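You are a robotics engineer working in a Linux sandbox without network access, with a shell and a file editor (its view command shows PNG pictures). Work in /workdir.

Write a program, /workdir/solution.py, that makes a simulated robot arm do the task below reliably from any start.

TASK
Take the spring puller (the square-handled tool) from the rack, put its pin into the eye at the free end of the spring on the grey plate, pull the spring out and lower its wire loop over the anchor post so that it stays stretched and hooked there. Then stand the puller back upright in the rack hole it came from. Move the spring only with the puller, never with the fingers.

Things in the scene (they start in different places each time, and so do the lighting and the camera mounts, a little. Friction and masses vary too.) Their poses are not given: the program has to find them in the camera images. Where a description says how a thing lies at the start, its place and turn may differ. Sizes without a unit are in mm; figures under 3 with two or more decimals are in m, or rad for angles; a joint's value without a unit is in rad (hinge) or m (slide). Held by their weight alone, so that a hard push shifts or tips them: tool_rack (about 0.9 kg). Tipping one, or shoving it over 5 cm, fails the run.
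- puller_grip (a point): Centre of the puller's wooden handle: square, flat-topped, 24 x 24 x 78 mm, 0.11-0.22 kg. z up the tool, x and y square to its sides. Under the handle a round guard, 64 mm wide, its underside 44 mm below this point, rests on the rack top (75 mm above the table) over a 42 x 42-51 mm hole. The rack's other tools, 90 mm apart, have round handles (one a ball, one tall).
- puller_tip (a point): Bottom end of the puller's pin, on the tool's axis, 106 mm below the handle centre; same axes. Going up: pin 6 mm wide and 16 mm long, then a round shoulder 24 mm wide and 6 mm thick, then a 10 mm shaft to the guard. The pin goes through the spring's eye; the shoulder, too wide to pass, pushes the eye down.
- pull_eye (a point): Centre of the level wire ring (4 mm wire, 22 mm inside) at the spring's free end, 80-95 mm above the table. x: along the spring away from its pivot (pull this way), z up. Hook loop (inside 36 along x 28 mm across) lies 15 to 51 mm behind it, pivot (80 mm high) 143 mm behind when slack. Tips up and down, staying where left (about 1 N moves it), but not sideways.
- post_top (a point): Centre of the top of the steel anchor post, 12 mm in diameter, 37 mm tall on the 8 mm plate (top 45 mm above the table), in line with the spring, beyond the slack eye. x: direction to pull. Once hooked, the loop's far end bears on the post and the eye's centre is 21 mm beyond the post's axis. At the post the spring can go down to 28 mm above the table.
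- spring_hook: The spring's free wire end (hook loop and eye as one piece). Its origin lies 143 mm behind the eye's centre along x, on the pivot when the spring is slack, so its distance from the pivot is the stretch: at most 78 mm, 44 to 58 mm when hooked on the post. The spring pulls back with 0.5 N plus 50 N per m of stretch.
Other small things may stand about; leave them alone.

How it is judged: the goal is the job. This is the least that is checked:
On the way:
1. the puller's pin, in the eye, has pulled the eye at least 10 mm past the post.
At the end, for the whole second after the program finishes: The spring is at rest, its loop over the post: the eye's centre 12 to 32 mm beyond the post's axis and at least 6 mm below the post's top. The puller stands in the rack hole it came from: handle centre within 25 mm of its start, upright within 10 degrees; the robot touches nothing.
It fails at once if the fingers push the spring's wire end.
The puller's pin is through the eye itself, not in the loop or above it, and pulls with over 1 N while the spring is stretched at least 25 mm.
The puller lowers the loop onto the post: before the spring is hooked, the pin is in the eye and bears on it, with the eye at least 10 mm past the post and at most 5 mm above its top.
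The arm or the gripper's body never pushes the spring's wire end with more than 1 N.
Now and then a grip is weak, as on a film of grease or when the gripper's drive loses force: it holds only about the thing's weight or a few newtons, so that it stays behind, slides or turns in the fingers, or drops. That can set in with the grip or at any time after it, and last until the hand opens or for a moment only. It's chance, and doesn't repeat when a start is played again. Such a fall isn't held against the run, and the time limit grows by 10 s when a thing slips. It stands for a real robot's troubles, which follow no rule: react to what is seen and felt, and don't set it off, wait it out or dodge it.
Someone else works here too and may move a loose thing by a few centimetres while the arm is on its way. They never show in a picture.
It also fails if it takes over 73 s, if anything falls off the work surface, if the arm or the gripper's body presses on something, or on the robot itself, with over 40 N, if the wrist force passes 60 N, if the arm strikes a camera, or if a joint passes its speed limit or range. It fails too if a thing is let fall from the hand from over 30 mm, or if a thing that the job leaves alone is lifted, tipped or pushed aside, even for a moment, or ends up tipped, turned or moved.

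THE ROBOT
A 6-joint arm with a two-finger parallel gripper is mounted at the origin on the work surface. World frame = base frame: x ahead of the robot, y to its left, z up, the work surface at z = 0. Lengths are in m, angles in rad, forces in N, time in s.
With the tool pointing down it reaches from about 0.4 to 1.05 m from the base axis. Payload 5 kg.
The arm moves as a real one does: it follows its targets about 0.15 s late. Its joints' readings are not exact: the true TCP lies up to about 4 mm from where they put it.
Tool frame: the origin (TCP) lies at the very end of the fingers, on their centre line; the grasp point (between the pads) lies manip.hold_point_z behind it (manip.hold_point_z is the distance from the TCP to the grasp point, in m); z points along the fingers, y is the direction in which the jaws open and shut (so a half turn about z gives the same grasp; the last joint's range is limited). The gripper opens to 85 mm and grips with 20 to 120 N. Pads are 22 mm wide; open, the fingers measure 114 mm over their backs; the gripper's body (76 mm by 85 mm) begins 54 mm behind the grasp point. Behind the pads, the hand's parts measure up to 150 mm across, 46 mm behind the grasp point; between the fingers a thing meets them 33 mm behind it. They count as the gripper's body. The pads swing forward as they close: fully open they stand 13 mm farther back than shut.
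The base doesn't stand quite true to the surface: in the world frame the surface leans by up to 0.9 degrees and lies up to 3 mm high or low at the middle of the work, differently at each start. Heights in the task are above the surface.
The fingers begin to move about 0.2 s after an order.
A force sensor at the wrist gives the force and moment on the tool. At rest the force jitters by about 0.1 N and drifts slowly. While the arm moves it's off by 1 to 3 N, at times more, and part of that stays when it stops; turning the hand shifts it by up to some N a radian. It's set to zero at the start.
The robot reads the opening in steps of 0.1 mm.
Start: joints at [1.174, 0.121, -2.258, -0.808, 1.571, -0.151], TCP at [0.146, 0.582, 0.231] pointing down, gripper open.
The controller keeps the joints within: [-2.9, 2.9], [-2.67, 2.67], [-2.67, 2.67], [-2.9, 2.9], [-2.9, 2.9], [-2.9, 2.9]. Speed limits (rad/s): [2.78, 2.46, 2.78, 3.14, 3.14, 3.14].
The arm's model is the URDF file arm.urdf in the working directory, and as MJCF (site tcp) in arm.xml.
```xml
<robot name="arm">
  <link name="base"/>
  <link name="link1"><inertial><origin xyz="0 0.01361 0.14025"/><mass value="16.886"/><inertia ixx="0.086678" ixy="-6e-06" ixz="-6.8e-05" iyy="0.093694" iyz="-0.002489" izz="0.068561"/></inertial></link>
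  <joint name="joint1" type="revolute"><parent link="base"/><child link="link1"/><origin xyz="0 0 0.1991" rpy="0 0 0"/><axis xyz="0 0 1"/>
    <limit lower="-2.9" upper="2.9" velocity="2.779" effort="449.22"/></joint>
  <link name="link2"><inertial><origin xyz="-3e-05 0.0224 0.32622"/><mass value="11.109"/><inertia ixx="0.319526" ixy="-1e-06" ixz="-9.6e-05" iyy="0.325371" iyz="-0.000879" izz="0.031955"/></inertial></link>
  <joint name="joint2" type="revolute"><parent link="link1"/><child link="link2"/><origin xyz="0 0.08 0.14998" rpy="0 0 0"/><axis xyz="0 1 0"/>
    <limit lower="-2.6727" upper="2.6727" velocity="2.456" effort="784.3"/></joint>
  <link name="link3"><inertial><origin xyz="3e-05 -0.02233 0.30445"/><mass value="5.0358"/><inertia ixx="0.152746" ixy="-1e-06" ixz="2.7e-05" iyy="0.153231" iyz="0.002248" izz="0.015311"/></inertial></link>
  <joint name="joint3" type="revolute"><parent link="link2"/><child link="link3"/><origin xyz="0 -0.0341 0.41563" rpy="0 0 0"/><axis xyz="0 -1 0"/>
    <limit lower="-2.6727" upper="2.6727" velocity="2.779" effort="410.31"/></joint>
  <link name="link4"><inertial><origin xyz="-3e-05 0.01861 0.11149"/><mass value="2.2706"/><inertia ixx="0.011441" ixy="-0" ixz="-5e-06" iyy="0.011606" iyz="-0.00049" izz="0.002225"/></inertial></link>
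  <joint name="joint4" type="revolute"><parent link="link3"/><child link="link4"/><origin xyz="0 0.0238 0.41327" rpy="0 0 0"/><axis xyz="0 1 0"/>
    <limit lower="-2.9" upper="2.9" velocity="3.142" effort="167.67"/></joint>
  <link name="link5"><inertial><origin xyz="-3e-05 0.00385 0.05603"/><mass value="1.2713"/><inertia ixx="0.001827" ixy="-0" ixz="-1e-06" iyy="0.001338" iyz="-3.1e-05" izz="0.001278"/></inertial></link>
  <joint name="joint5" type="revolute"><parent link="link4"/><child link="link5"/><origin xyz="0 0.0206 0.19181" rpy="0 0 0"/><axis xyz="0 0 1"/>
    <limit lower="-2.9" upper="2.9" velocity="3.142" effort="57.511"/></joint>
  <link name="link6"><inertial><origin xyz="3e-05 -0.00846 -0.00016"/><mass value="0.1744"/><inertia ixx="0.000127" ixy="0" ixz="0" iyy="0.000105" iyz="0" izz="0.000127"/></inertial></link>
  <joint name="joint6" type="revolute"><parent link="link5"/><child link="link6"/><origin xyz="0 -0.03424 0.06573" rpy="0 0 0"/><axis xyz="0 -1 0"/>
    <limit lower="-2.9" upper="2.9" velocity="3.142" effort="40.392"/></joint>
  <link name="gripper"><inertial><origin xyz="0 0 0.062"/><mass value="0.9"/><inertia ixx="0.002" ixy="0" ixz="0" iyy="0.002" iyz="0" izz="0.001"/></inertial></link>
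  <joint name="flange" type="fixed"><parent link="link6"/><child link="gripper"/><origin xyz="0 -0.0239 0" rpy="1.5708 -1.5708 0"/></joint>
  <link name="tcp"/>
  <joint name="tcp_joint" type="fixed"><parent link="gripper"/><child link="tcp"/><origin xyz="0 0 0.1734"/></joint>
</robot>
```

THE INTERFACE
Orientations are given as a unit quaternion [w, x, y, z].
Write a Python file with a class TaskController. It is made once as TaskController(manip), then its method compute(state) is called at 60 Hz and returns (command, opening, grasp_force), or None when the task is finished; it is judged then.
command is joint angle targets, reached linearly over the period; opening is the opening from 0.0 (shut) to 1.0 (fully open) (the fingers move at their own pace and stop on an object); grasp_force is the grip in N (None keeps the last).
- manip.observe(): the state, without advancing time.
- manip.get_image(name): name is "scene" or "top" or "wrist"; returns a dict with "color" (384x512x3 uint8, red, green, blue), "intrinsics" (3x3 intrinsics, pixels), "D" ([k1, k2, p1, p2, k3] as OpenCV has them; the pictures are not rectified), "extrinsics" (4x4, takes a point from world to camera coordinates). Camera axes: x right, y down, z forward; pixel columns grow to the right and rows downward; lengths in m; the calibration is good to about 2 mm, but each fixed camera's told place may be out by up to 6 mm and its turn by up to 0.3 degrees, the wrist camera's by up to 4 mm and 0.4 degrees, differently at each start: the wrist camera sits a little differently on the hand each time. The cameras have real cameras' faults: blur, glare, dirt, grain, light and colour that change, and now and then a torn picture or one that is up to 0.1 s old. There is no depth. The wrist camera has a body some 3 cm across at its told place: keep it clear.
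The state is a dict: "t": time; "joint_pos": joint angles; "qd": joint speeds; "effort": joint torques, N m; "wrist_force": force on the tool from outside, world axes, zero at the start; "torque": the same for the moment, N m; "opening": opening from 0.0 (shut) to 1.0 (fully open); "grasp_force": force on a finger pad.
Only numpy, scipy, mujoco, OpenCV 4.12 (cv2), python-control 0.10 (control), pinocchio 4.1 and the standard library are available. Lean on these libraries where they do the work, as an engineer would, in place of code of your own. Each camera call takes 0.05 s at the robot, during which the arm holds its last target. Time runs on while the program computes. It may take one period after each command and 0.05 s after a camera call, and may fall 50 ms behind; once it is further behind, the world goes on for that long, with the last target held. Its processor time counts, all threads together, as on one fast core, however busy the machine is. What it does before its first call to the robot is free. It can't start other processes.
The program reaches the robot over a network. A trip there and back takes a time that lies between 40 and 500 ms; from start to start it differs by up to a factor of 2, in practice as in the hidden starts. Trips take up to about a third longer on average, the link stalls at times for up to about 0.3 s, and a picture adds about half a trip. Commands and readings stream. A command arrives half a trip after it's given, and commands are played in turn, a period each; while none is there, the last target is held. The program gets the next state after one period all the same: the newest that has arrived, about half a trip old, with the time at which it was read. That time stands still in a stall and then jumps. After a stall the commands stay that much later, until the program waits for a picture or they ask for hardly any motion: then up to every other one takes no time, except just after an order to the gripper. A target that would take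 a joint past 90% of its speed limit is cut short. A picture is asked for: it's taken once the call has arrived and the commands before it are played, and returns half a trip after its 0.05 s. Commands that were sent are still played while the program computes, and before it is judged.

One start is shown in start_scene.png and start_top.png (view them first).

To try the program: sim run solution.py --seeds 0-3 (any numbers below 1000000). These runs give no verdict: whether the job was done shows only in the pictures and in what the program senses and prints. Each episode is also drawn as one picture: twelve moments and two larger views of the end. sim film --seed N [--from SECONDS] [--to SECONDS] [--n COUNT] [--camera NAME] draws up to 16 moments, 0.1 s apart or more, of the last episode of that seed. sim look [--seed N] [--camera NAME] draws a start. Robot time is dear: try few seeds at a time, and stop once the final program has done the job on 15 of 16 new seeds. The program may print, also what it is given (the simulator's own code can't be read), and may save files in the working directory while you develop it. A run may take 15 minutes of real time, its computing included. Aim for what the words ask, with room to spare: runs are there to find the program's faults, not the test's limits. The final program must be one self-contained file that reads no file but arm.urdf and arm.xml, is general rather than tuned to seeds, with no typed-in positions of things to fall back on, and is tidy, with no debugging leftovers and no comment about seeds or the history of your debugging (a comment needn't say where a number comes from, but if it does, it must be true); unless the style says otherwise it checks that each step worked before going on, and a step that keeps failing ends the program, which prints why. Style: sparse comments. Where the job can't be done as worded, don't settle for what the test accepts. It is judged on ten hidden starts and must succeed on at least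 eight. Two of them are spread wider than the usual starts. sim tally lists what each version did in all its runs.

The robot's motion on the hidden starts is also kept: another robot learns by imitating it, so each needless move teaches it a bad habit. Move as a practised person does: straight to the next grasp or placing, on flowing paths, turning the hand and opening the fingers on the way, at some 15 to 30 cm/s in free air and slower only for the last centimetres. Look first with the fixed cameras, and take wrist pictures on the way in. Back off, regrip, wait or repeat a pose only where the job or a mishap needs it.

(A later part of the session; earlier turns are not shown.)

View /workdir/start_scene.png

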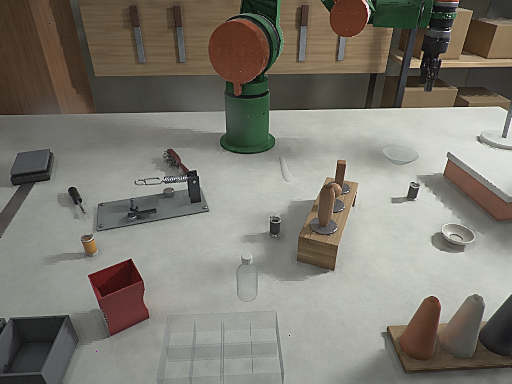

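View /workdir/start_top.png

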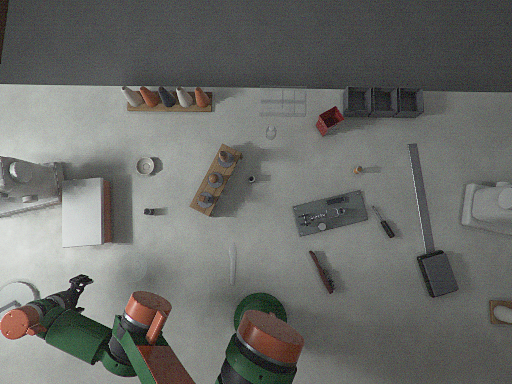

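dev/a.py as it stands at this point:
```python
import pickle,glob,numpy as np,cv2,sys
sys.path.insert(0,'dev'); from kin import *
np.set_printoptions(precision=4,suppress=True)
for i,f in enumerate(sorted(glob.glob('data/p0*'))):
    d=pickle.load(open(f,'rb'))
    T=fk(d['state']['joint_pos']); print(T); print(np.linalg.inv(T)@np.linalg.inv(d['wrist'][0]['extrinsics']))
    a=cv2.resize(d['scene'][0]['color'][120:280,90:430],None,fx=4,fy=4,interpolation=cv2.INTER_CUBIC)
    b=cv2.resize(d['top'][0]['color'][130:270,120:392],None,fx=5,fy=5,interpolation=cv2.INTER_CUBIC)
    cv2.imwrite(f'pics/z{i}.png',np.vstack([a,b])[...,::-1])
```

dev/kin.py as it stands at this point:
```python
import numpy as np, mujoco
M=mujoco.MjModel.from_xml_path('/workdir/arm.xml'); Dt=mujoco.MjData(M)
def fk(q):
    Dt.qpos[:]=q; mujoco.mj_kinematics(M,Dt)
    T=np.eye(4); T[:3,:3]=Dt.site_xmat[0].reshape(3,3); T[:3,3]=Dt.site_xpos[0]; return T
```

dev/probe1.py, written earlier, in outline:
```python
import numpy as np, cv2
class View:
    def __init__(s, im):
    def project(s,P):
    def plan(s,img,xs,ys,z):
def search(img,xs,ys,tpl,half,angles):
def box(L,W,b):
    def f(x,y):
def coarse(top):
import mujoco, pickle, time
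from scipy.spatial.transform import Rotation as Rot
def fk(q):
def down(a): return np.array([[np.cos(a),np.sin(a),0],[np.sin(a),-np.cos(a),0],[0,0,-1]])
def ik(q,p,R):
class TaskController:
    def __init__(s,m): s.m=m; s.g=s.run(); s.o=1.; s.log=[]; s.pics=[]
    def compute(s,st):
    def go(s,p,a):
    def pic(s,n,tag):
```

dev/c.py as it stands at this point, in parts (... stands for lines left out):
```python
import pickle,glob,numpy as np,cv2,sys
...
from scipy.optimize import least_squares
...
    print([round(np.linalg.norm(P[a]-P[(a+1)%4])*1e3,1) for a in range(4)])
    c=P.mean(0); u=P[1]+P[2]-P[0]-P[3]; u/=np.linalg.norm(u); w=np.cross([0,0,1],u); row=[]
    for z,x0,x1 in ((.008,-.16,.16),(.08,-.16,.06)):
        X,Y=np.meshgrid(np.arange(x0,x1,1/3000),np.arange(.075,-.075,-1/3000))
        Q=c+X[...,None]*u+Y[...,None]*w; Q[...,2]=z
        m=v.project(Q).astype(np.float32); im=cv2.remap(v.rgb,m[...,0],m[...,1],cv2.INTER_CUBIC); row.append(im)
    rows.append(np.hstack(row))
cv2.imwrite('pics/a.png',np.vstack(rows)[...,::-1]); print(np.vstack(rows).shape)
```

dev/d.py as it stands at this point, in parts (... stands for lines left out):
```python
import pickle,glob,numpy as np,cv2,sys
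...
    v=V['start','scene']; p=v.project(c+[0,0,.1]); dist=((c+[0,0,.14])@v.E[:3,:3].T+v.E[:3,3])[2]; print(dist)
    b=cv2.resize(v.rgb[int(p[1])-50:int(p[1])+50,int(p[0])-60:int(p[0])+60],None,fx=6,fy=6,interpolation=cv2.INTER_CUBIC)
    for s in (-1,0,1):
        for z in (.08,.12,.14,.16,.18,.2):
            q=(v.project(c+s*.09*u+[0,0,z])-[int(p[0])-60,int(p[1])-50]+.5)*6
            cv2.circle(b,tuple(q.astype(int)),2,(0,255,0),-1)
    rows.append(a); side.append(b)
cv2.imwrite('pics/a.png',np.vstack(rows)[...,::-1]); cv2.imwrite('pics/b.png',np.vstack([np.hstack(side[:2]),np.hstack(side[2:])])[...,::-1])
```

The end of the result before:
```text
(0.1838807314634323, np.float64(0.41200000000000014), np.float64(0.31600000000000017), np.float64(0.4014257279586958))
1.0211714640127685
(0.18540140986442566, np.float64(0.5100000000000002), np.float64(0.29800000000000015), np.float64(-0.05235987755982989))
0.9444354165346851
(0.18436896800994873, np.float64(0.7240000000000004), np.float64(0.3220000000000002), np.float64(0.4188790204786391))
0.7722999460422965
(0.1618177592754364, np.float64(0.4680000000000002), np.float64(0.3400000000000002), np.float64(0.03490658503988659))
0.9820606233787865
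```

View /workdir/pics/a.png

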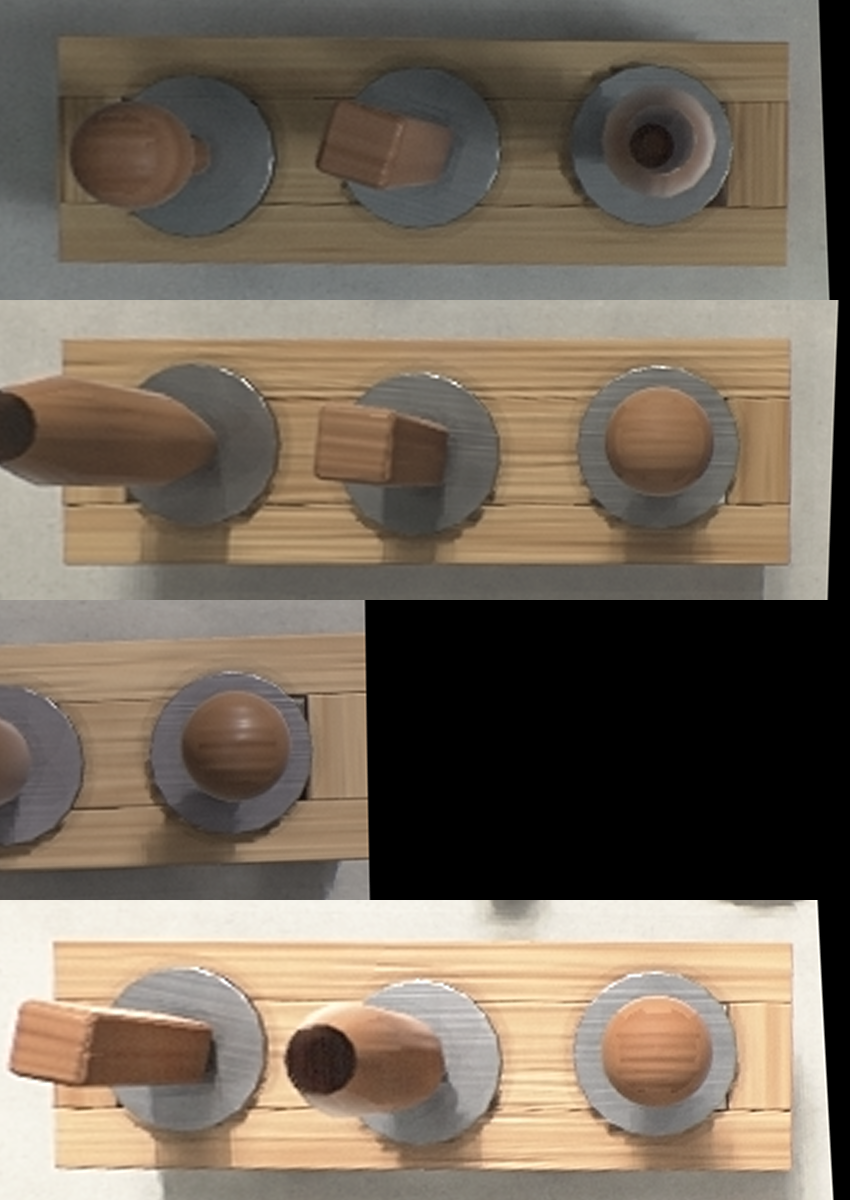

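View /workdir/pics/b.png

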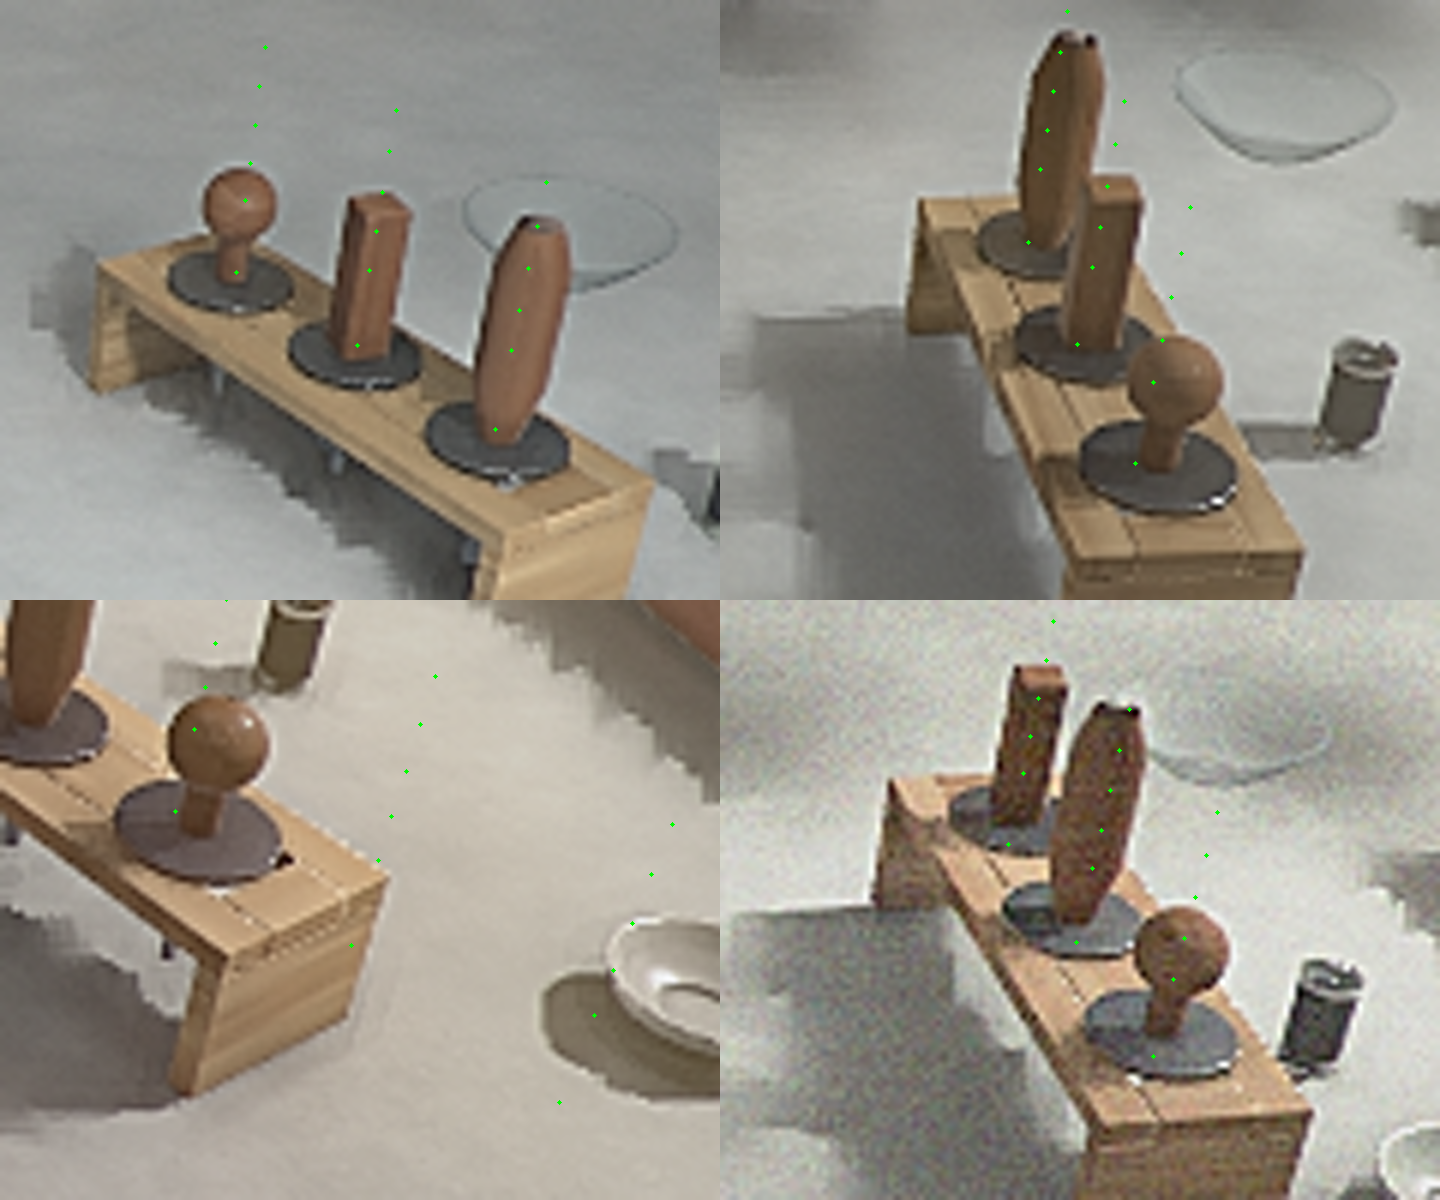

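```bash
cd /workdir; cat > dev/vision.py <<'E'
"""Hook a spring over its post with the puller from the rack, then put the puller back."""
import itertools

import cv2
import mujoco
import numpy as np
from scipy.ndimage import gaussian_filter1d

cv2.setNumThreads(1)

MM = 1e-3
DEG = np.pi / 180
UP = np.array([0.0, 0.0, 1.0])

# Heights are above the work surface. The puller's frame sits at its handle's centre.
RACK_LENGTH, RACK_WIDTH, RACK_TOP, SLOT_PITCH = 290 * MM, 90 * MM, 75 * MM, 90 * MM
HANDLE_WIDTH, HANDLE_TOP, GUARD_DROP, TIP_DROP, PIN_LENGTH = 24 * MM, 39 * MM, 44 * MM, 106 * MM, 16 * MM
PLATE_LENGTH, PLATE_WIDTH, PLATE_TOP = 295 * MM, 125 * MM, 8 * MM
PIVOT = np.array([-118.0, 0.0, 80.0]) * MM  # in the plate's frame
SLACK, POST_TOP, POST_RANGE = 143 * MM, 45 * MM, (160 * MM, 182 * MM)
PIN_PLAY = 8 * MM


# ---------------------------------------------------------------- geometry

def pose(position, turn=(0.0, 0.0, 0.0)):
    """Pose from a position and (roll, pitch, yaw)."""
    c, s = np.cos(turn[2]), np.sin(turn[2])
    T = np.eye(4)
    T[:2, :2] = (c, -s), (s, c)
    if turn[0] or turn[1]:
        T[:3, :3] = T[:3, :3] @ cv2.Rodrigues(np.array([turn[0], turn[1], 0.0]))[0]
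    T[:3, 3] = position
    return T


def apply(T, points):
    return points @ T[:3, :3].T + T[:3, 3]


def heading(T):
    return np.arctan2(T[1, 0], T[0, 0])


def wrap(angle, period=2 * np.pi):
    return (angle + period / 2) % period - period / 2


def box(xs, ys, zs):
    return np.array(list(itertools.product(xs, ys, zs))) * MM


def lathe(profile, at=(0, 0), sides=20):
    a = np.arange(sides) * 2 * np.pi / sides
    rings = [np.c_[at[0] + r * np.cos(a), at[1] + r * np.sin(a), np.full(sides, z)] for r, z in profile]
    return np.vstack(rings) * MM


def square_bar(zs):
    corners = [(a * u, b * v) for a in (-1, 1) for b in (-1, 1) for u, v in ((12, 10.6), (10.6, 12))]
    return np.array([(x, y, z) for x, y in corners for z in zs]) * MM


# ---------------------------------------------------------------- models
# A model is a list of (vertices, material), far to near. Each entry is a convex solid,
# except WIRE, which is a polyline.

TABLE, PINE, HANDLE, FACE, STEEL, PLATE, BLACK, WIRE, HIDDEN = range(9)
WARMTH = np.array([0, 0.65, 1, 1, 0, 0, 0, 0, 0], np.float32)
SHADE = np.array([2, np.nan, np.nan, np.nan, np.nan, 1, 0, np.nan, np.nan])

GUARD = lathe([(32, -44), (32, -39)], sides=28)
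SPHERE = [(18 * np.cos(a), 3 + 18 * np.sin(a)) for a in np.linspace(-1.4, 1.4, 8)]
TOOLS = {
    "puller": [(square_bar((-39, 38.5)), HANDLE)],
    "ball": [(lathe([(7, -39), (7, -10)], sides=8), HANDLE), (lathe(SPHERE, sides=14), HANDLE)],
    "tall": [(lathe([(9, -39), (15, -10), (17, 25), (15, 50), (9, 68)], sides=12), HANDLE)],
}
HANDLE_FACE = square_bar((39,))
RACK = [(box((-145, -133), (-45, 45), (0, 70)), PINE), (box((133, 145), (-45, 45), (0, 70)), PINE),
        (box((-145, 145), (-45, 45), (65, 75)), PINE)]
SLAB = box((-147.5, 147.5), (-62.5, 62.5), (0, 8))
SCREWS = [lathe([(5.5, 12)], (x, y), 8) for x in (-138, 138) for y in (-53, 53)]
LEVER = box((-7, 66), (37, 53), (14, 20))
CHEEKS = [box((-132, -104), ys, (8, 92)) for ys in ((-18, -14), (14, 18))]
COLLAR, POST, POST_FACE = lathe([(10, 8), (10, 16)], sides=12), lathe([(6, 16), (6, 45)], sides=12), lathe([(6, 45)], sides=12)
COIL = lathe([(10, 0), (10, 1000)], sides=8)[:, [2, 0, 1]]
RING = np.vstack([lathe([(13, 0)], sides=12), [13 * MM, 0, 0]])
LOOP = np.array([(-59, 2, 0), (-53, 16, 0), (-17, 16, 0), (-13, 12, 0), (-13, -12, 0), (-17, -16, 0),
                 (-47, -16, 0), (-53, -10, 0)]) * MM


def placed(T, solids):
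    return [(apply(T, vertices), material) for vertices, material in solids]


def slot_centre(slot):
    """Where a handle's centre belongs in the rack's frame."""
    return np.array([(slot - 1) * SLOT_PITCH, 0.0, RACK_TOP + GUARD_DROP])


def tool_in_rack(x, slot):
    return pose(slot_centre(slot) + (*x[6 + 2 * slot:8 + 2 * slot], 0), (0, 0, x[12]))


def rack_model(x, order, eye):
    """x: rack pose (6), each tool's offset in its hole (3 x 2), the puller's turn."""
    T = pose(x[:3], x[3:6])
    tools = [(T @ tool_in_rack(x, slot), name) for slot, name in enumerate(order) if name]
    tools.sort(key=lambda tool: -np.hypot(*(tool[0][:2, 3] - eye[:2])))
    model = placed(T, RACK) + [(apply(U, GUARD), STEEL) for U, _ in tools]
    for U, name in tools:
        model += placed(U, TOOLS[name] + [(HANDLE_FACE, FACE)] * (name == "puller"))
    return model


def puller_model(T):
    return placed(T, [(GUARD, STEEL), *TOOLS["puller"], (HANDLE_FACE, FACE)])


def eye_in_plate(tilt, stretch):
    T = pose(PIVOT, (0, -tilt, 0))
    T[:3, 3] += T[:3, 0] * (SLACK + stretch)
    return T


def plate_model(x, detail=True):
    """x: plate pose (6), the post's distance from the pivot, the spring's tilt and stretch."""
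    model = [(SLAB, PLATE), (LEVER, BLACK), *((cheek, BLACK) for cheek in CHEEKS)]
    if detail:
        foot = (PIVOT[0] + x[6], 0, 0)
        eye = eye_in_plate(x[7], x[8])
        coil = COIL * (SLACK + x[8] - 70 * MM, 1, 1) - (SLACK + x[8] - 10 * MM, 0, 0)
        model[1:1] = [(screw, STEEL) for screw in SCREWS]
        model += [(COLLAR + foot, BLACK), (POST + foot, STEEL), (POST_FACE + foot, STEEL)]
        model += placed(eye, [(coil, HIDDEN), (LOOP, WIRE), (RING, WIRE)])
    return placed(pose(x[:3], x[3:6]), model)


def finger_model(T, opening, margin=4):
    half, back = 42.5 * opening, -13 * opening ** 2
    model = []
    for side in (-1, 1):
        pad = box((-11 - margin, 11 + margin), (side * (half - margin), side * (half + 12 + margin)), (back - 40, back + margin))
        link = np.vstack([box((-20, 20), (side * (half + 3), side * (half + 30)), (back - 40, back - 50)),
                          box((-22, 22), (side * 14, side * 70), (-85,))])
        model += [(pad, HIDDEN), (link, HIDDEN)]
    return placed(T, model + [(box((-38, 38), (-45, 45), (-75,)), HIDDEN)])


# ---------------------------------------------------------------- pictures

class View:
    """An undistorted picture as log brightness and warmth (how brown), with its camera."""
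    maps = {}

    def __init__(self, name, image):
        self.K, self.E = np.array(image["intrinsics"], float), np.array(image["extrinsics"], float)
        self.eye = np.linalg.inv(self.E)[:3, 3]
        self.size = np.array(image["color"].shape[1::-1])
        if name not in self.maps:
            self.maps[name] = cv2.initUndistortRectifyMap(
                self.K, np.array(image["D"], float), None, self.K, tuple(self.size), cv2.CV_32FC1)
        rgb = cv2.remap(image["color"].astype(np.float32), *self.maps[name], cv2.INTER_LINEAR,
                        borderMode=cv2.BORDER_REPLICATE)
        rgb = cv2.GaussianBlur(rgb, (0, 0), 0.7)
        rgb = cv2.log(rgb + 0.25 * float(np.median(rgb[::8, ::8])) + 1)
        self.channels = cv2.transform(rgb, np.array([[0.3, 0.5, 0.2], [1, -0.5, -0.5]], np.float32))
        self.channels -= np.median(self.channels[::8, ::8], axis=(0, 1))
        self.occluders = []

    def project(self, points):
        c = apply(self.E, points)
        return c[..., :2] / np.maximum(c[..., 2:], 0.01) * self.K[[0, 1], [0, 1]] + self.K[:2, 2]

    def sample(self, uv):
        return cv2.remap(self.channels, uv.astype(np.float32), None, cv2.INTER_LINEAR, borderMode=cv2.BORDER_REPLICATE)

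    def plan(self, xs, ys, z):
        X, Y = np.meshgrid(xs, ys)
        return self.sample(self.project(np.stack([X, Y, np.full_like(X, z)], -1)))

    def paint(self, model):
        """Picture of which solid is in front (0: none), and each solid's material."""
        model = model + self.occluders
        front = np.zeros(self.size[::-1], np.uint8)
        for k, (vertices, material) in enumerate(model, 1):
            if material != WIRE:
                hull = cv2.convexHull(np.round(self.project(vertices) * 16).astype(np.int32))
                cv2.fillConvexPoly(front, hull, k, shift=4)
        return front, np.array([TABLE] + [material for _, material in model])

    def match_warmth(self, model, reach):
        """Best correlation of the model's wood with the picture's, over shifts up to reach pixels."""
        front, materials = self.paint(model)
        uv = self.project(np.vstack([vertices for vertices, _ in model]))
        low = np.maximum(uv.min(0) - 4, reach).astype(int)
        high = np.minimum(uv.max(0) + 5, self.size - reach).astype(int)
        if np.any(high - low < 8):
            return 0.0
        wood = cv2.GaussianBlur(WARMTH[materials][front[low[1]:high[1], low[0]:high[0]]], (0, 0), 0.9)
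        seen = self.channels[low[1] - reach:high[1] + reach, low[0] - reach:high[0] + reach, 1]
        return float(cv2.matchTemplate(np.ascontiguousarray(seen), wood, cv2.TM_CCOEFF_NORMED).max())


class Outline:
    """Points along the visible contours of a model, and the kind of edge expected at each."""

    def __init__(self, view, model, spacing=5.0):
        self.view = view
        uv = view.project(np.vstack([vertices for vertices, _ in model]))
        starts, ends, owners, first = [], [], [], 0
        for k, (vertices, material) in enumerate(model, 1):
            if material == WIRE:
                a = np.arange(len(vertices) - 1)
                b = a + 1
            else:
                a = cv2.convexHull(uv[first:first + len(vertices)].astype(np.float32), returnPoints=False)[:, 0]
                b = np.append(a[1:], a[0])
            starts.append(first + a)
            ends.append(first + b)
            owners.append(np.full(len(a), k))
            first += len(vertices)
        a, b, owner = map(np.concatenate, (starts, ends, owners))
        length = np.linalg.norm(uv[b] - uv[a], axis=1) + 1e-9
        count = np.clip(np.round(length / spacing), length > 1.5, 80).astype(int)
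        edge = np.repeat(np.arange(len(a)), count)
        t = ((np.arange(len(edge)) - (np.cumsum(count) - count)[edge] + 0.5) / count[edge])[:, None]
        a, b, owner = a[edge], b[edge], owner[edge]
        normal = (uv[b] - uv[a])[:, ::-1] * (1, -1) / length[edge, None]
        at = uv[a] * (1 - t) + uv[b] * t

        front, materials = view.paint(model)
        inner, outer = (front[tuple(np.clip(np.round(at + d * normal), 0, view.size - 1).astype(int).T[::-1])]
                        for d in (-1.2, 2.0))
        inside, outside = materials[owner], materials[outer]
        keep = (inner <= owner) & (outer < owner) & (inside != HIDDEN) & (outside != HIDDEN)
        keep &= np.all((at > 3) & (at < view.size - 4), axis=1)
        keep &= (inside != outside) | (inside == STEEL)
        self.a, self.b, self.t, self.normal, self.owner = a[keep], b[keep], t[keep], normal[keep], owner[keep] - 1
        self.at, self.material, outside = at[keep], inside[keep], outside[keep]
        self.warmer = WARMTH[outside] - WARMTH[self.material]
        self.lighter = np.nan_to_num(np.sign(SHADE[outside] - SHADE[self.material]))
        self.wire = self.material == WIRE
        if self.wire.any():
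            depth = apply(view.E, next(vertices for vertices, material in model if material == WIRE))[:, 2].mean()
            self.wire_radius = 2.2 * MM * view.K[0, 0] / depth

    def offsets(self, model):
        """How far each point has moved along its normal in a changed model."""
        uv = self.view.project(np.vstack([vertices for vertices, _ in model]))
        return np.sum((uv[self.a] * (1 - self.t) + uv[self.b] * self.t - self.at) * self.normal, axis=1)

    def response(self, steps):
        """Strength of the expected edge at the given steps along each normal."""
        along = self.normal[:, None, ::-1] * (1.2, -1.2)

        def read(shift):
            uv = self.at[:, None] + (steps + shift)[None, :, None] * self.normal[:, None]
            return (self.view.sample(uv + along) + self.view.sample(uv - along)) / 2

        light, warmth = np.moveaxis(read(0.8) - read(-0.8), -1, 0)
        lighter, warmer = self.lighter[:, None], self.warmer[:, None]
        strength = np.where(lighter, light * lighter, np.abs(light))
        by_colour = np.maximum(warmth * np.sign(warmer), 0)
        strength = np.where(warmer, 1.5 * by_colour + np.minimum(0.5 * strength, 2 * by_colour), strength)
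        if self.wire.any():
            ridge = read(0) - (read(-self.wire_radius) + read(self.wire_radius)) / 2
            strength[self.wire] = ridge[self.wire, :, 0]
        return np.maximum(strength, 0)

    def search(self, reach):
        """Offset of the nearest strong edge along each normal, and a confidence from 0 to 1."""
        steps = np.arange(-reach - 0.5, reach + 0.6, 0.5)
        s = self.response(steps)
        left, mid, right = s[:, :-2], s[:, 1:-1], s[:, 2:]
        peaks = mid * (mid >= left) * (mid > right)
        pick = np.arange(len(s)), np.argmax(peaks * np.exp(-0.5 * (steps[1:-1] / reach) ** 2), axis=1)
        fraction = 0.25 * (right - left)[pick] / np.maximum((2 * mid - left - right)[pick], 1e-6)
        return steps[1:-1][pick[1]] + np.clip(fraction, -0.25, 0.25), saturate(peaks[pick])

    def support(self, select=slice(None)):
        """Share of the points that lie on a clear edge."""
        if len(self.at[select]) < 4:
            return 0.0
        offset, confidence = self.search(2.5)
        return float(np.mean((confidence * np.exp(-0.5 * (offset / 1.2) ** 2))[select]))


def saturate(strength, half=0.04):
    return strength ** 2 / (strength ** 2 + half ** 2)


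def fit(view, build, prior, sigma, reaches, start=None):
    """Fit the parameters of build() to the picture's edges; sigma is the prior's spread, 0 for fixed."""
    prior, sigma = np.array(prior, float), np.array(sigma, float)
    x = prior.copy() if start is None else np.array(start, float)
    free = np.flatnonzero(sigma)
    for reach in reaches:
        outline = Outline(view, build(x))
        if len(outline.at) < 10:
            break
        offset, confidence = outline.search(reach)
        nudges = np.diag(sigma * 0.01)[free]
        J = np.column_stack([outline.offsets(build(x + nudge)) / 0.01 for nudge in nudges])
        pull, step = (prior - x)[free] / sigma[free], np.zeros(len(free))
        for scale in np.geomspace(reach, max(0.5, reach / 6), 6):
            weight = 0.25 * confidence / (1 + ((offset - J @ step) / scale) ** 2) ** 2
            step = np.linalg.solve(J.T @ (J * weight[:, None]) + np.eye(len(free)), J.T @ (weight * offset) + pull)
        x[free] += step * sigma[free]
    return x


def scan(view, build, x, index, values, select):
    """Set one parameter to the value at which the selected contour points lie best on edges."""
    def score(value):
        trial = x.copy()
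        trial[index] = value
        outline = Outline(view, build(trial), spacing=3.0)
        chosen = select(outline)
        if chosen.sum() < 4:
            return 0.0
        return saturate(outline.response(np.array([-0.7, 0, 0.7])).max(1), 0.08)[chosen].sum() / (chosen.sum() + 5)

    x = x.copy()
    x[index] = max(values, key=score)
    return x
E
cat > dev/draw.py <<'E'
import numpy as np,cv2
def overlay(V,view,im,model,k=2):
    rgb=cv2.undistort(im['color'],view.K,np.array(im['D']))
    g=min(2.,130/np.median(rgb)); rgb=np.clip(rgb*g,0,255).astype(np.uint8)
    rgb=cv2.resize(rgb,None,fx=k,fy=k,interpolation=cv2.INTER_CUBIC)
    o=V.Outline(view,model)
    if len(o.at):
        off,c=o.search(2.5)
        for p,d,w in zip(o.at,off,c):
            col=(0,255,0) if w>.4 and abs(d)<1 else (255,0,0)
            cv2.circle(rgb,tuple(np.round(((p+.5)*k-.5)*16).astype(int)),16,col,-1,cv2.LINE_AA,4)
    for v,_ in view.occluders:
        cv2.polylines(rgb,[cv2.convexHull(((view.project(v)+.5)*k).astype(np.int32))],True,(0,120,255),1)
    return rgb
def grid(ims,n,path):
    ims=list(ims)
    while len(ims)%n: ims.append(ims[0]*0)
    cv2.imwrite(path,np.vstack([np.hstack(ims[i:i+n]) for i in range(0,len(ims),n)])[...,::-1])
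E
cat > dev/e.py <<'E'
import pickle,glob,numpy as np,cv2,sys,time
sys.path.insert(0,'dev'); import vision as V, vis0; from vision import *; from draw import *; from kin import fk
np.set_printoptions(precision=1,suppress=True,linewidth=200)
out=[]
for i,f in enumerate(sorted(glob.glob('data/p1*'))):
    d=pickle.load(open(f,'rb')); P={(p[0],p[1]):p for p in d['pics']}
    import probe1; r,p=probe1.coarse(P['start','top'][2])
    for tag in ('p0','p1','p2'):
        _,_,im,q=P[tag,'wrist']; t=time.time(); v=View('wrist',im); v.occluders=finger_model(fk(q),.28)
        x0=np.array([p[1],p[2],0,0,0,p[3],.17,.05,0]); sg=np.array([.02,.02,.005,.01,.01,.05,0,0,0])
        x=fit(v,lambda x:plate_model(x,False),x0,sg,(16,10,5,3))
        x=scan(v,plate_model,x,7,np.arange(-.02,.13,.015),lambda o:o.wire)
        x=scan(v,plate_model,x,6,np.arange(.160,.183,.002),lambda o:(o.owner>=8)&(o.owner<=10))
        x0[6:]=x[6:]; sg[6:]=.003,.03,.002
        x=fit(v,plate_model,x0,sg,(3,2.5,2),x)
        o=Outline(v,plate_model(x)); off,c=o.search(2.5)
        print(i,tag,x[:3]*1e3,x[3:6]/DEG,x[6]*1e3,x[7]/DEG,x[8]*1e3,round(o.support(),2),round(time.time()-t,3))
        if tag=='p2': out.append(overlay(V,v,im,plate_model(x),3)[0:900])
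grid(out[:2],1,'pics/a.png');grid(out[2:],1,'pics/b.png')
E
python dev/e.py
```

View /workdir/pics/a.png

```text
0 p0 [450.8 -51.2   6.2] [ -0.4  -0.2 -72.4] 161.90024376865014 -1.6816283764244782 -0.4269335224231425 0.57 0.068
0 p1 [450.8 -51.3   5.8] [ -0.3  -0.2 -72.6] 165.70011016466262 -1.6548453555540694 -0.7241321837685054 0.54 0.069
0 p2 [452.  -51.    5.2] [  0.   -0.2 -73.1] 162.70300353682887 -0.2699640076492071 -1.560058578812967 0.51 0.063
1 p0 [ 573.7 -211.2   12.4] [   0.1   -0.1 -106.7] 161.6977026995424 5.717415001731799 -0.20251057010400705 0.58 0.06
1 p1 [ 579.  -192.1   10.4] [   0.1   -0.1 -106.8] 179.81927048862786 1.4650530475878285 -0.024322113993047404 0.37 0.063
1 p2 [ 575.6 -199.5    7.4] [   0.5    0.3 -107. ] 171.77453536428854 -0.6249453068366412 0.30342099560615443 0.43 0.07
2 p0 [ 488.5 -211.7   11.1] [  0.2  -0.1 -87.2] 159.62520122271928 6.771933441793127 -0.6732453354557509 0.62 0.061
2 p1 [ 488.2 -211.8    9.2] [  0.5   0.  -87.2] 160.1419813385578 7.174854310572728 -0.6160682050367936 0.6 0.068
2 p2 [ 486.6 -194.6    6.8] [  0.9   0.2 -87.2] 172.69162895851923 4.332176322043939 -0.2578866335053822 0.44 0.069
3 p0 [ 435.3 -222.7   12.5] [  -0.3   -0.1 -109.5] 164.677127238202 6.5343385025890885 0.18912288916479714 0.54 0.062
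3 p1 [ 440.7 -205.5    9.1] [  -0.3   -0.1 -109.5] 181.64257823984755 4.590969686361544 0.06383966269048501 0.27 0.065
3 p2 [ 443.6 -208.2   15.4] [  -0.3   -0.  -109.7] 180.07973193469346 4.767683548446969 0.33191769128040555 0.29 0.069
```

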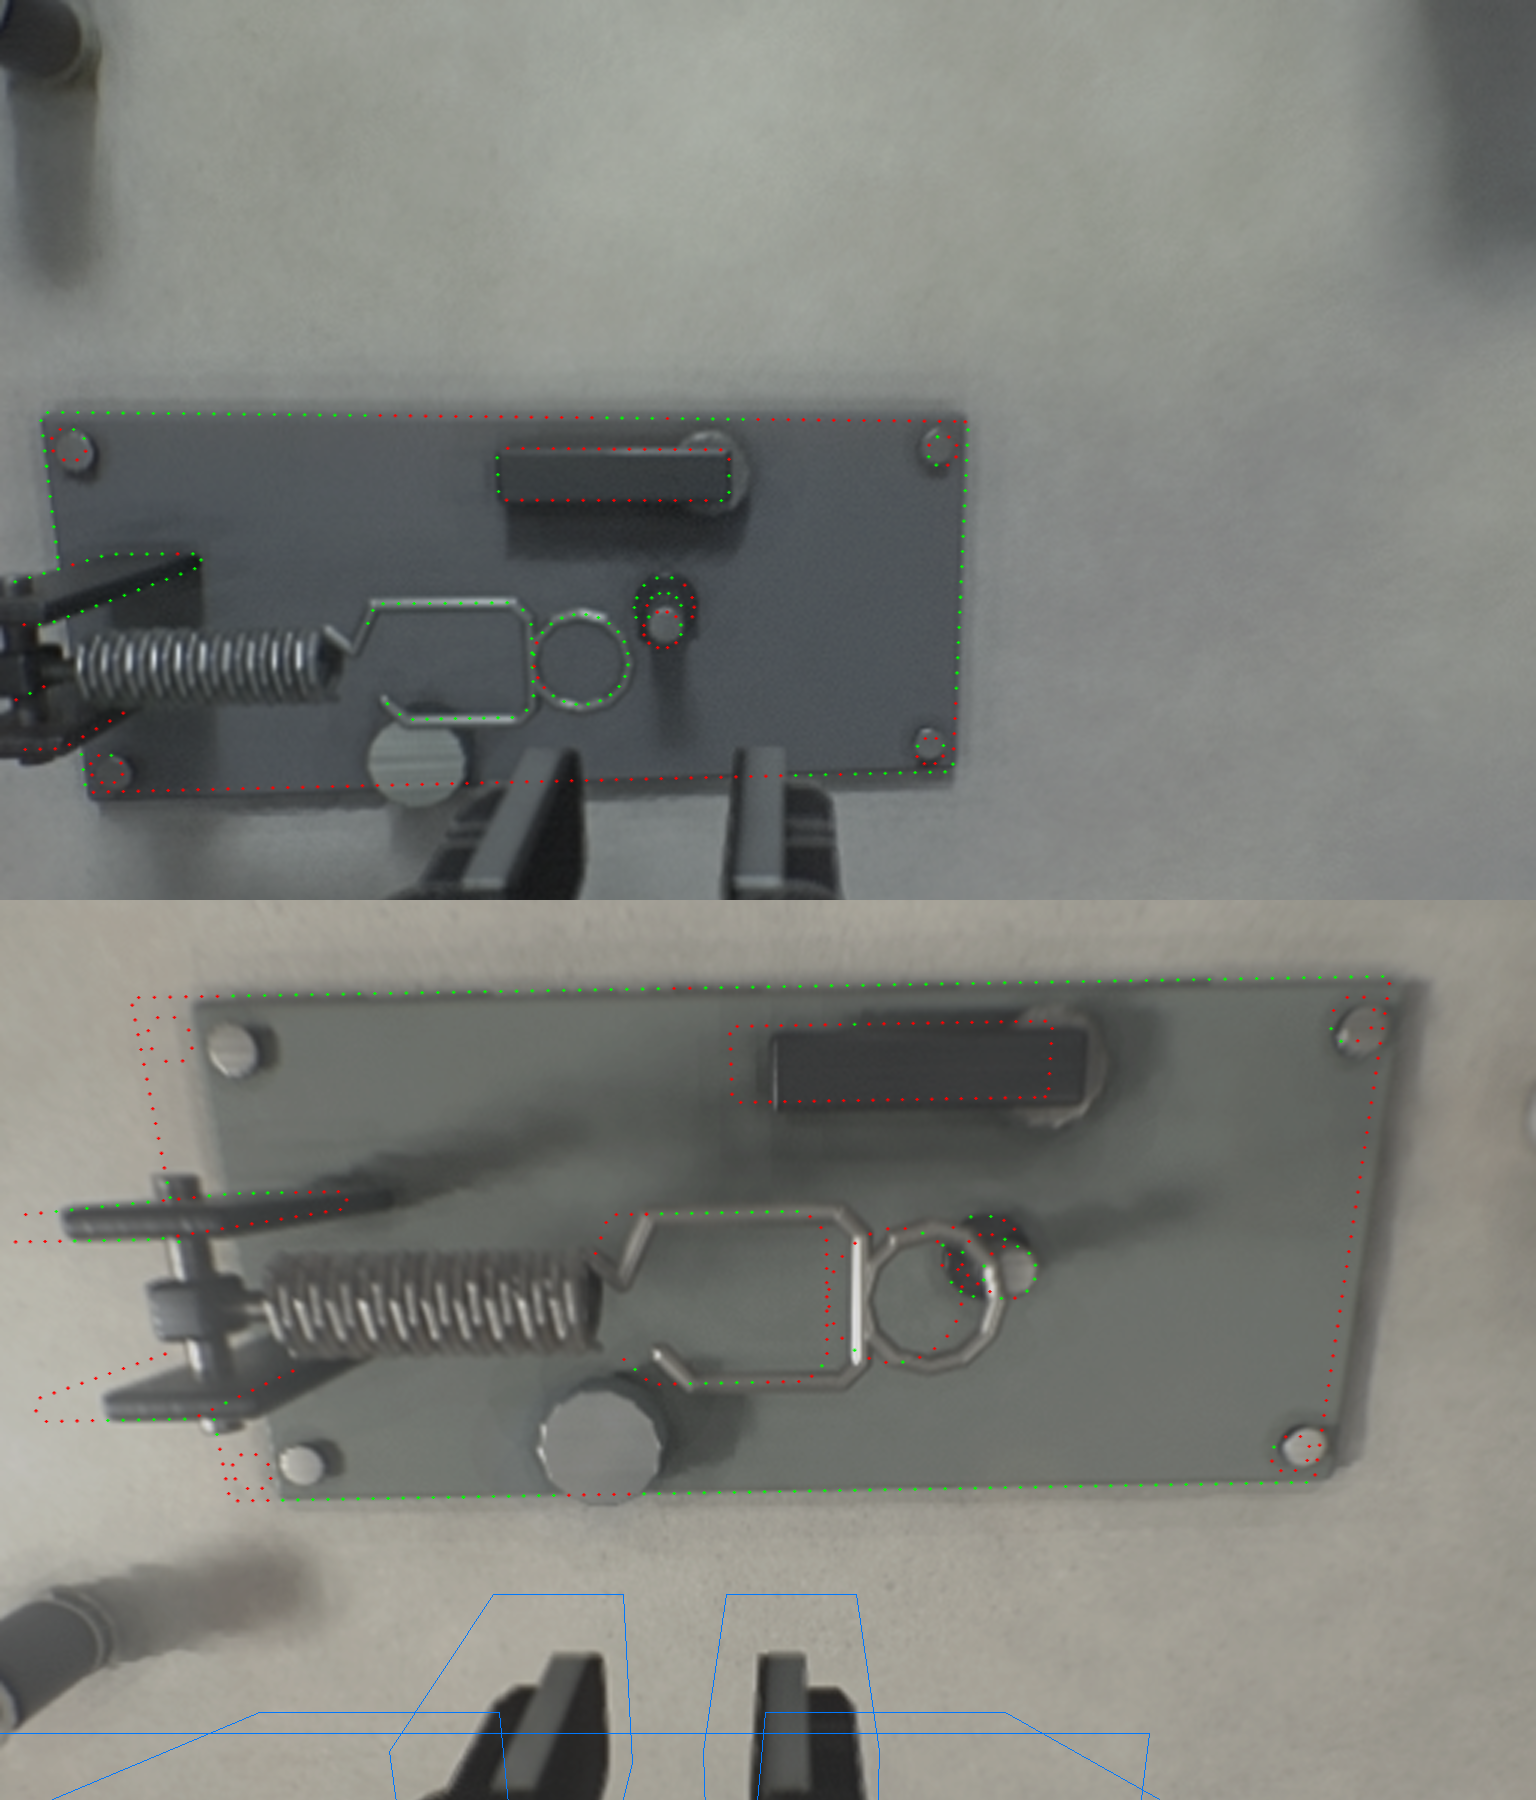

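```bash
cd /workdir; cat >> dev/vision.py <<'E'


def sweep(view, build, x, grids, reach=40):
    """Coarse search: the offsets, from grids by parameter index, that best put straight contours on edges."""
    outline = Outline(view, build(x), spacing=8.0)
    x = np.array(x, float)
    if len(outline.at) < 10:
        return x
    J = np.column_stack([outline.offsets(build(x + 1e-3 * np.eye(len(x))[i])) / 1e-3 for i in grids])
    strength = gaussian_filter1d(saturate(outline.response(np.arange(-reach, reach + 1.0)), 0.08), 1.0, axis=1)
    strength[:, [0, -1]] = 0
    trials = np.array(list(itertools.product(*grids.values())))
    columns = np.clip(trials @ J.T + reach + 0.5, 0, 2 * reach).astype(int)
    x[list(grids)] += trials[np.argmax(strength[np.arange(len(J)), columns].sum(1))]
    return x
E
cat > dev/f.py <<'E'
import pickle,glob,numpy as np,cv2,sys,time
sys.path.insert(0,'dev'); import vision as V, vis0; from vision import *; from draw import *; from kin import fk
import probe1
np.set_printoptions(precision=1,suppress=True,linewidth=220)
names='L W sx sy sr lx0 lx1 ly0 ly1 lz px cx cy0 cy1 cz colr colz'.split()
g0=np.array([298,128,138,53,5.5,-7,66,37,53,20,-118,14,14,18,92,10,16.]); gs=np.array([4,4,3,3,1,4,4,3,3,5,3,2,2,2,4,1,3.])
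def setg(g):
    L,W,sx,sy,sr,lx0,lx1,ly0,ly1,lz,px,cx,cy0,cy1,cz,colr,colz=g
    V.SLAB=box((-L/2,L/2),(-W/2,W/2),(0,8)); V.SCREWS=[lathe([(sr,12)],(x,y),8) for x in (-sx,sx) for y in (-sy,sy)]
    V.LEVER=box((lx0,lx1),(ly0,ly1),(lz-5,lz)); V.PIVOT=np.array([px,0,80])*MM
    V.CHEEKS=[box((px-cx,px+cx),ys,(8,cz)) for ys in ((-cy1,-cy0),(cy0,cy1))]
    V.COLLAR=lathe([(colr,8),(colr,colz)],sides=12); V.POST=lathe([(6,colz),(6,45)],sides=12)
def build(x): setg(x[9:]); return plate_model(x)
out=[];G=[]
for i,f in enumerate(sorted(glob.glob('data/p1*'))):
    d=pickle.load(open(f,'rb')); P={(p[0],p[1]):p for p in d['pics']}
    r,p=probe1.coarse(P['start','top'][2]); setg(g0); vs=[]
    for tag in ('p0','p1','p2'):
        im=P[tag,'wrist'][2]; v=View('wrist',im); vs.append(v)
    v=vs[0]; x0=np.array([p[1],p[2],0,0,0,p[3],.17,.05,0]); sg=np.array([.02,.02,.005,.01,.01,.05,0,0,0])
    x=sweep(v,lambda x:plate_model(x,False),x0,{0:np.arange(-.03,.03,.002),1:np.arange(-.03,.03,.002),5:np.arange(-4,4.1,1)*DEG})
    x=fit(v,lambda x:plate_model(x,False),x0,sg,(5,3),x)
    x=scan(vs[1],plate_model,x,7,np.arange(-.02,.13,.015),lambda o:o.wire)
    x=scan(vs[1],plate_model,x,6,np.arange(.160,.183,.002),lambda o:(o.owner>=8)&(o.owner<=10))
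    x=np.r_[x,g0]; x0=x.copy(); sg=np.r_[.02,.02,.01,.01,.01,.05,.003,.03,1e-6,gs]
    for reach in (4,3,3,2.5,2,2,2):
        Js=[];os=[];cs=[]
        for v in vs:
            o=Outline(v,build(x),3); a,c=o.search(reach); os.append(a); cs.append(c)
            Js.append(np.column_stack([o.offsets(build(x+n))/.01 for n in np.diag(sg*.01)]))
        J=np.vstack(Js);a=np.concatenate(os);c=np.concatenate(cs); st=np.zeros(len(x))
        for sc in np.geomspace(reach,.8,6):
            w=c/(1+((a-J@st)/sc)**2)**2; st=np.linalg.solve(J.T@(J*w[:,None])+np.eye(len(x)),J.T@(w*a)+(x0-x)/sg)
        x+=st*sg
    print(i,x[:3]*1e3,x[3:6]/DEG,round(x[6]*1e3,1),round(x[7]/DEG,1),[round(Outline(v,build(x)).support(),2) for v in vs]); G.append(x[9:])
    out.append(overlay(V,vs[2],im,build(x),3)[0:900])
print(names); print(np.array(G))
grid(out[:2],1,'pics/a.png');grid(out[2:],1,'pics/b.png')
from probe1 import ik,down
for z in (.11,.15,.2,.25,.3):
    q=np.array([0,0.121,-2.258,-0.808,1.571,0.])
    for r in np.arange(.6,.2,-.005):
        q=ik(q,np.array([r,0,z]),down(0))
        if q[2]<-2.66: print(z,r,q); break
E
python dev/f.py
```

View /workdir/pics/b.png

```text
0 [450.2 -49.7   5.4] [ -1.   -2.2 -72.5] 162.1 -0.2 [0.71, 0.69, 0.66]
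1 [ 571.1 -211.6   -3.5] [  -0.2    0.4 -107. ] 163.2 6.3 [0.65, 0.64, 0.65]
2 [ 486.5 -210.3   -4.8] [  0.8   0.3 -87.2] 163.4 4.5 [0.82, 0.8, 0.79]
3 [ 435.7 -224.     4.7] [   0.5    0.7 -109.8] 166.0 8.1 [0.65, 0.65, 0.61]
['L', 'W', 'sx', 'sy', 'sr', 'lx0', 'lx1', 'ly0', 'ly1', 'lz', 'px', 'cx', 'cy0', 'cy1', 'cz', 'colr', 'colz']
[[ 296.5  130.6  136.5   53.4    5.8   -4.8   69.6   32.3   52.    20.7 -114.9   12.9   14.3   19.8   96.5   11.2   14.1]
 [ 303.5  130.3  142.3   52.2    5.9   -9.2   63.8   35.2   53.2   22.5 -119.7   13.5   13.9   18.9  101.    10.7   18.3]
 [ 302.3  130.5  141.8   53.3    5.9   -7.5   65.1   36.2   53.9   26.5 -122.8   13.7   14.5   19.5   95.8   11.1   18.7]
 [ 299.9  131.5  141.7   52.5    7.4  -10.8   64.2   34.2   52.3   19.7 -120.    12.9   14.    19.1   96.4    9.9   20. ]]
0.11 0.45999999999999985 [-0.2  0.3 -2.7 -1.4  1.6 -0.2]
0.15 0.45999999999999985 [-0.2  0.1 -2.7 -1.2  1.6 -0.2]
0.2 0.44499999999999984 [-0.2 -0.2 -2.7 -0.9  1.6 -0.2]
0.25 0.4099999999999998 [-0.2 -0.5 -2.7 -0.6  1.6 -0.2]
0.3 0.34499999999999975 [-0.3 -0.9 -2.7 -0.2  1.6 -0.3]
```

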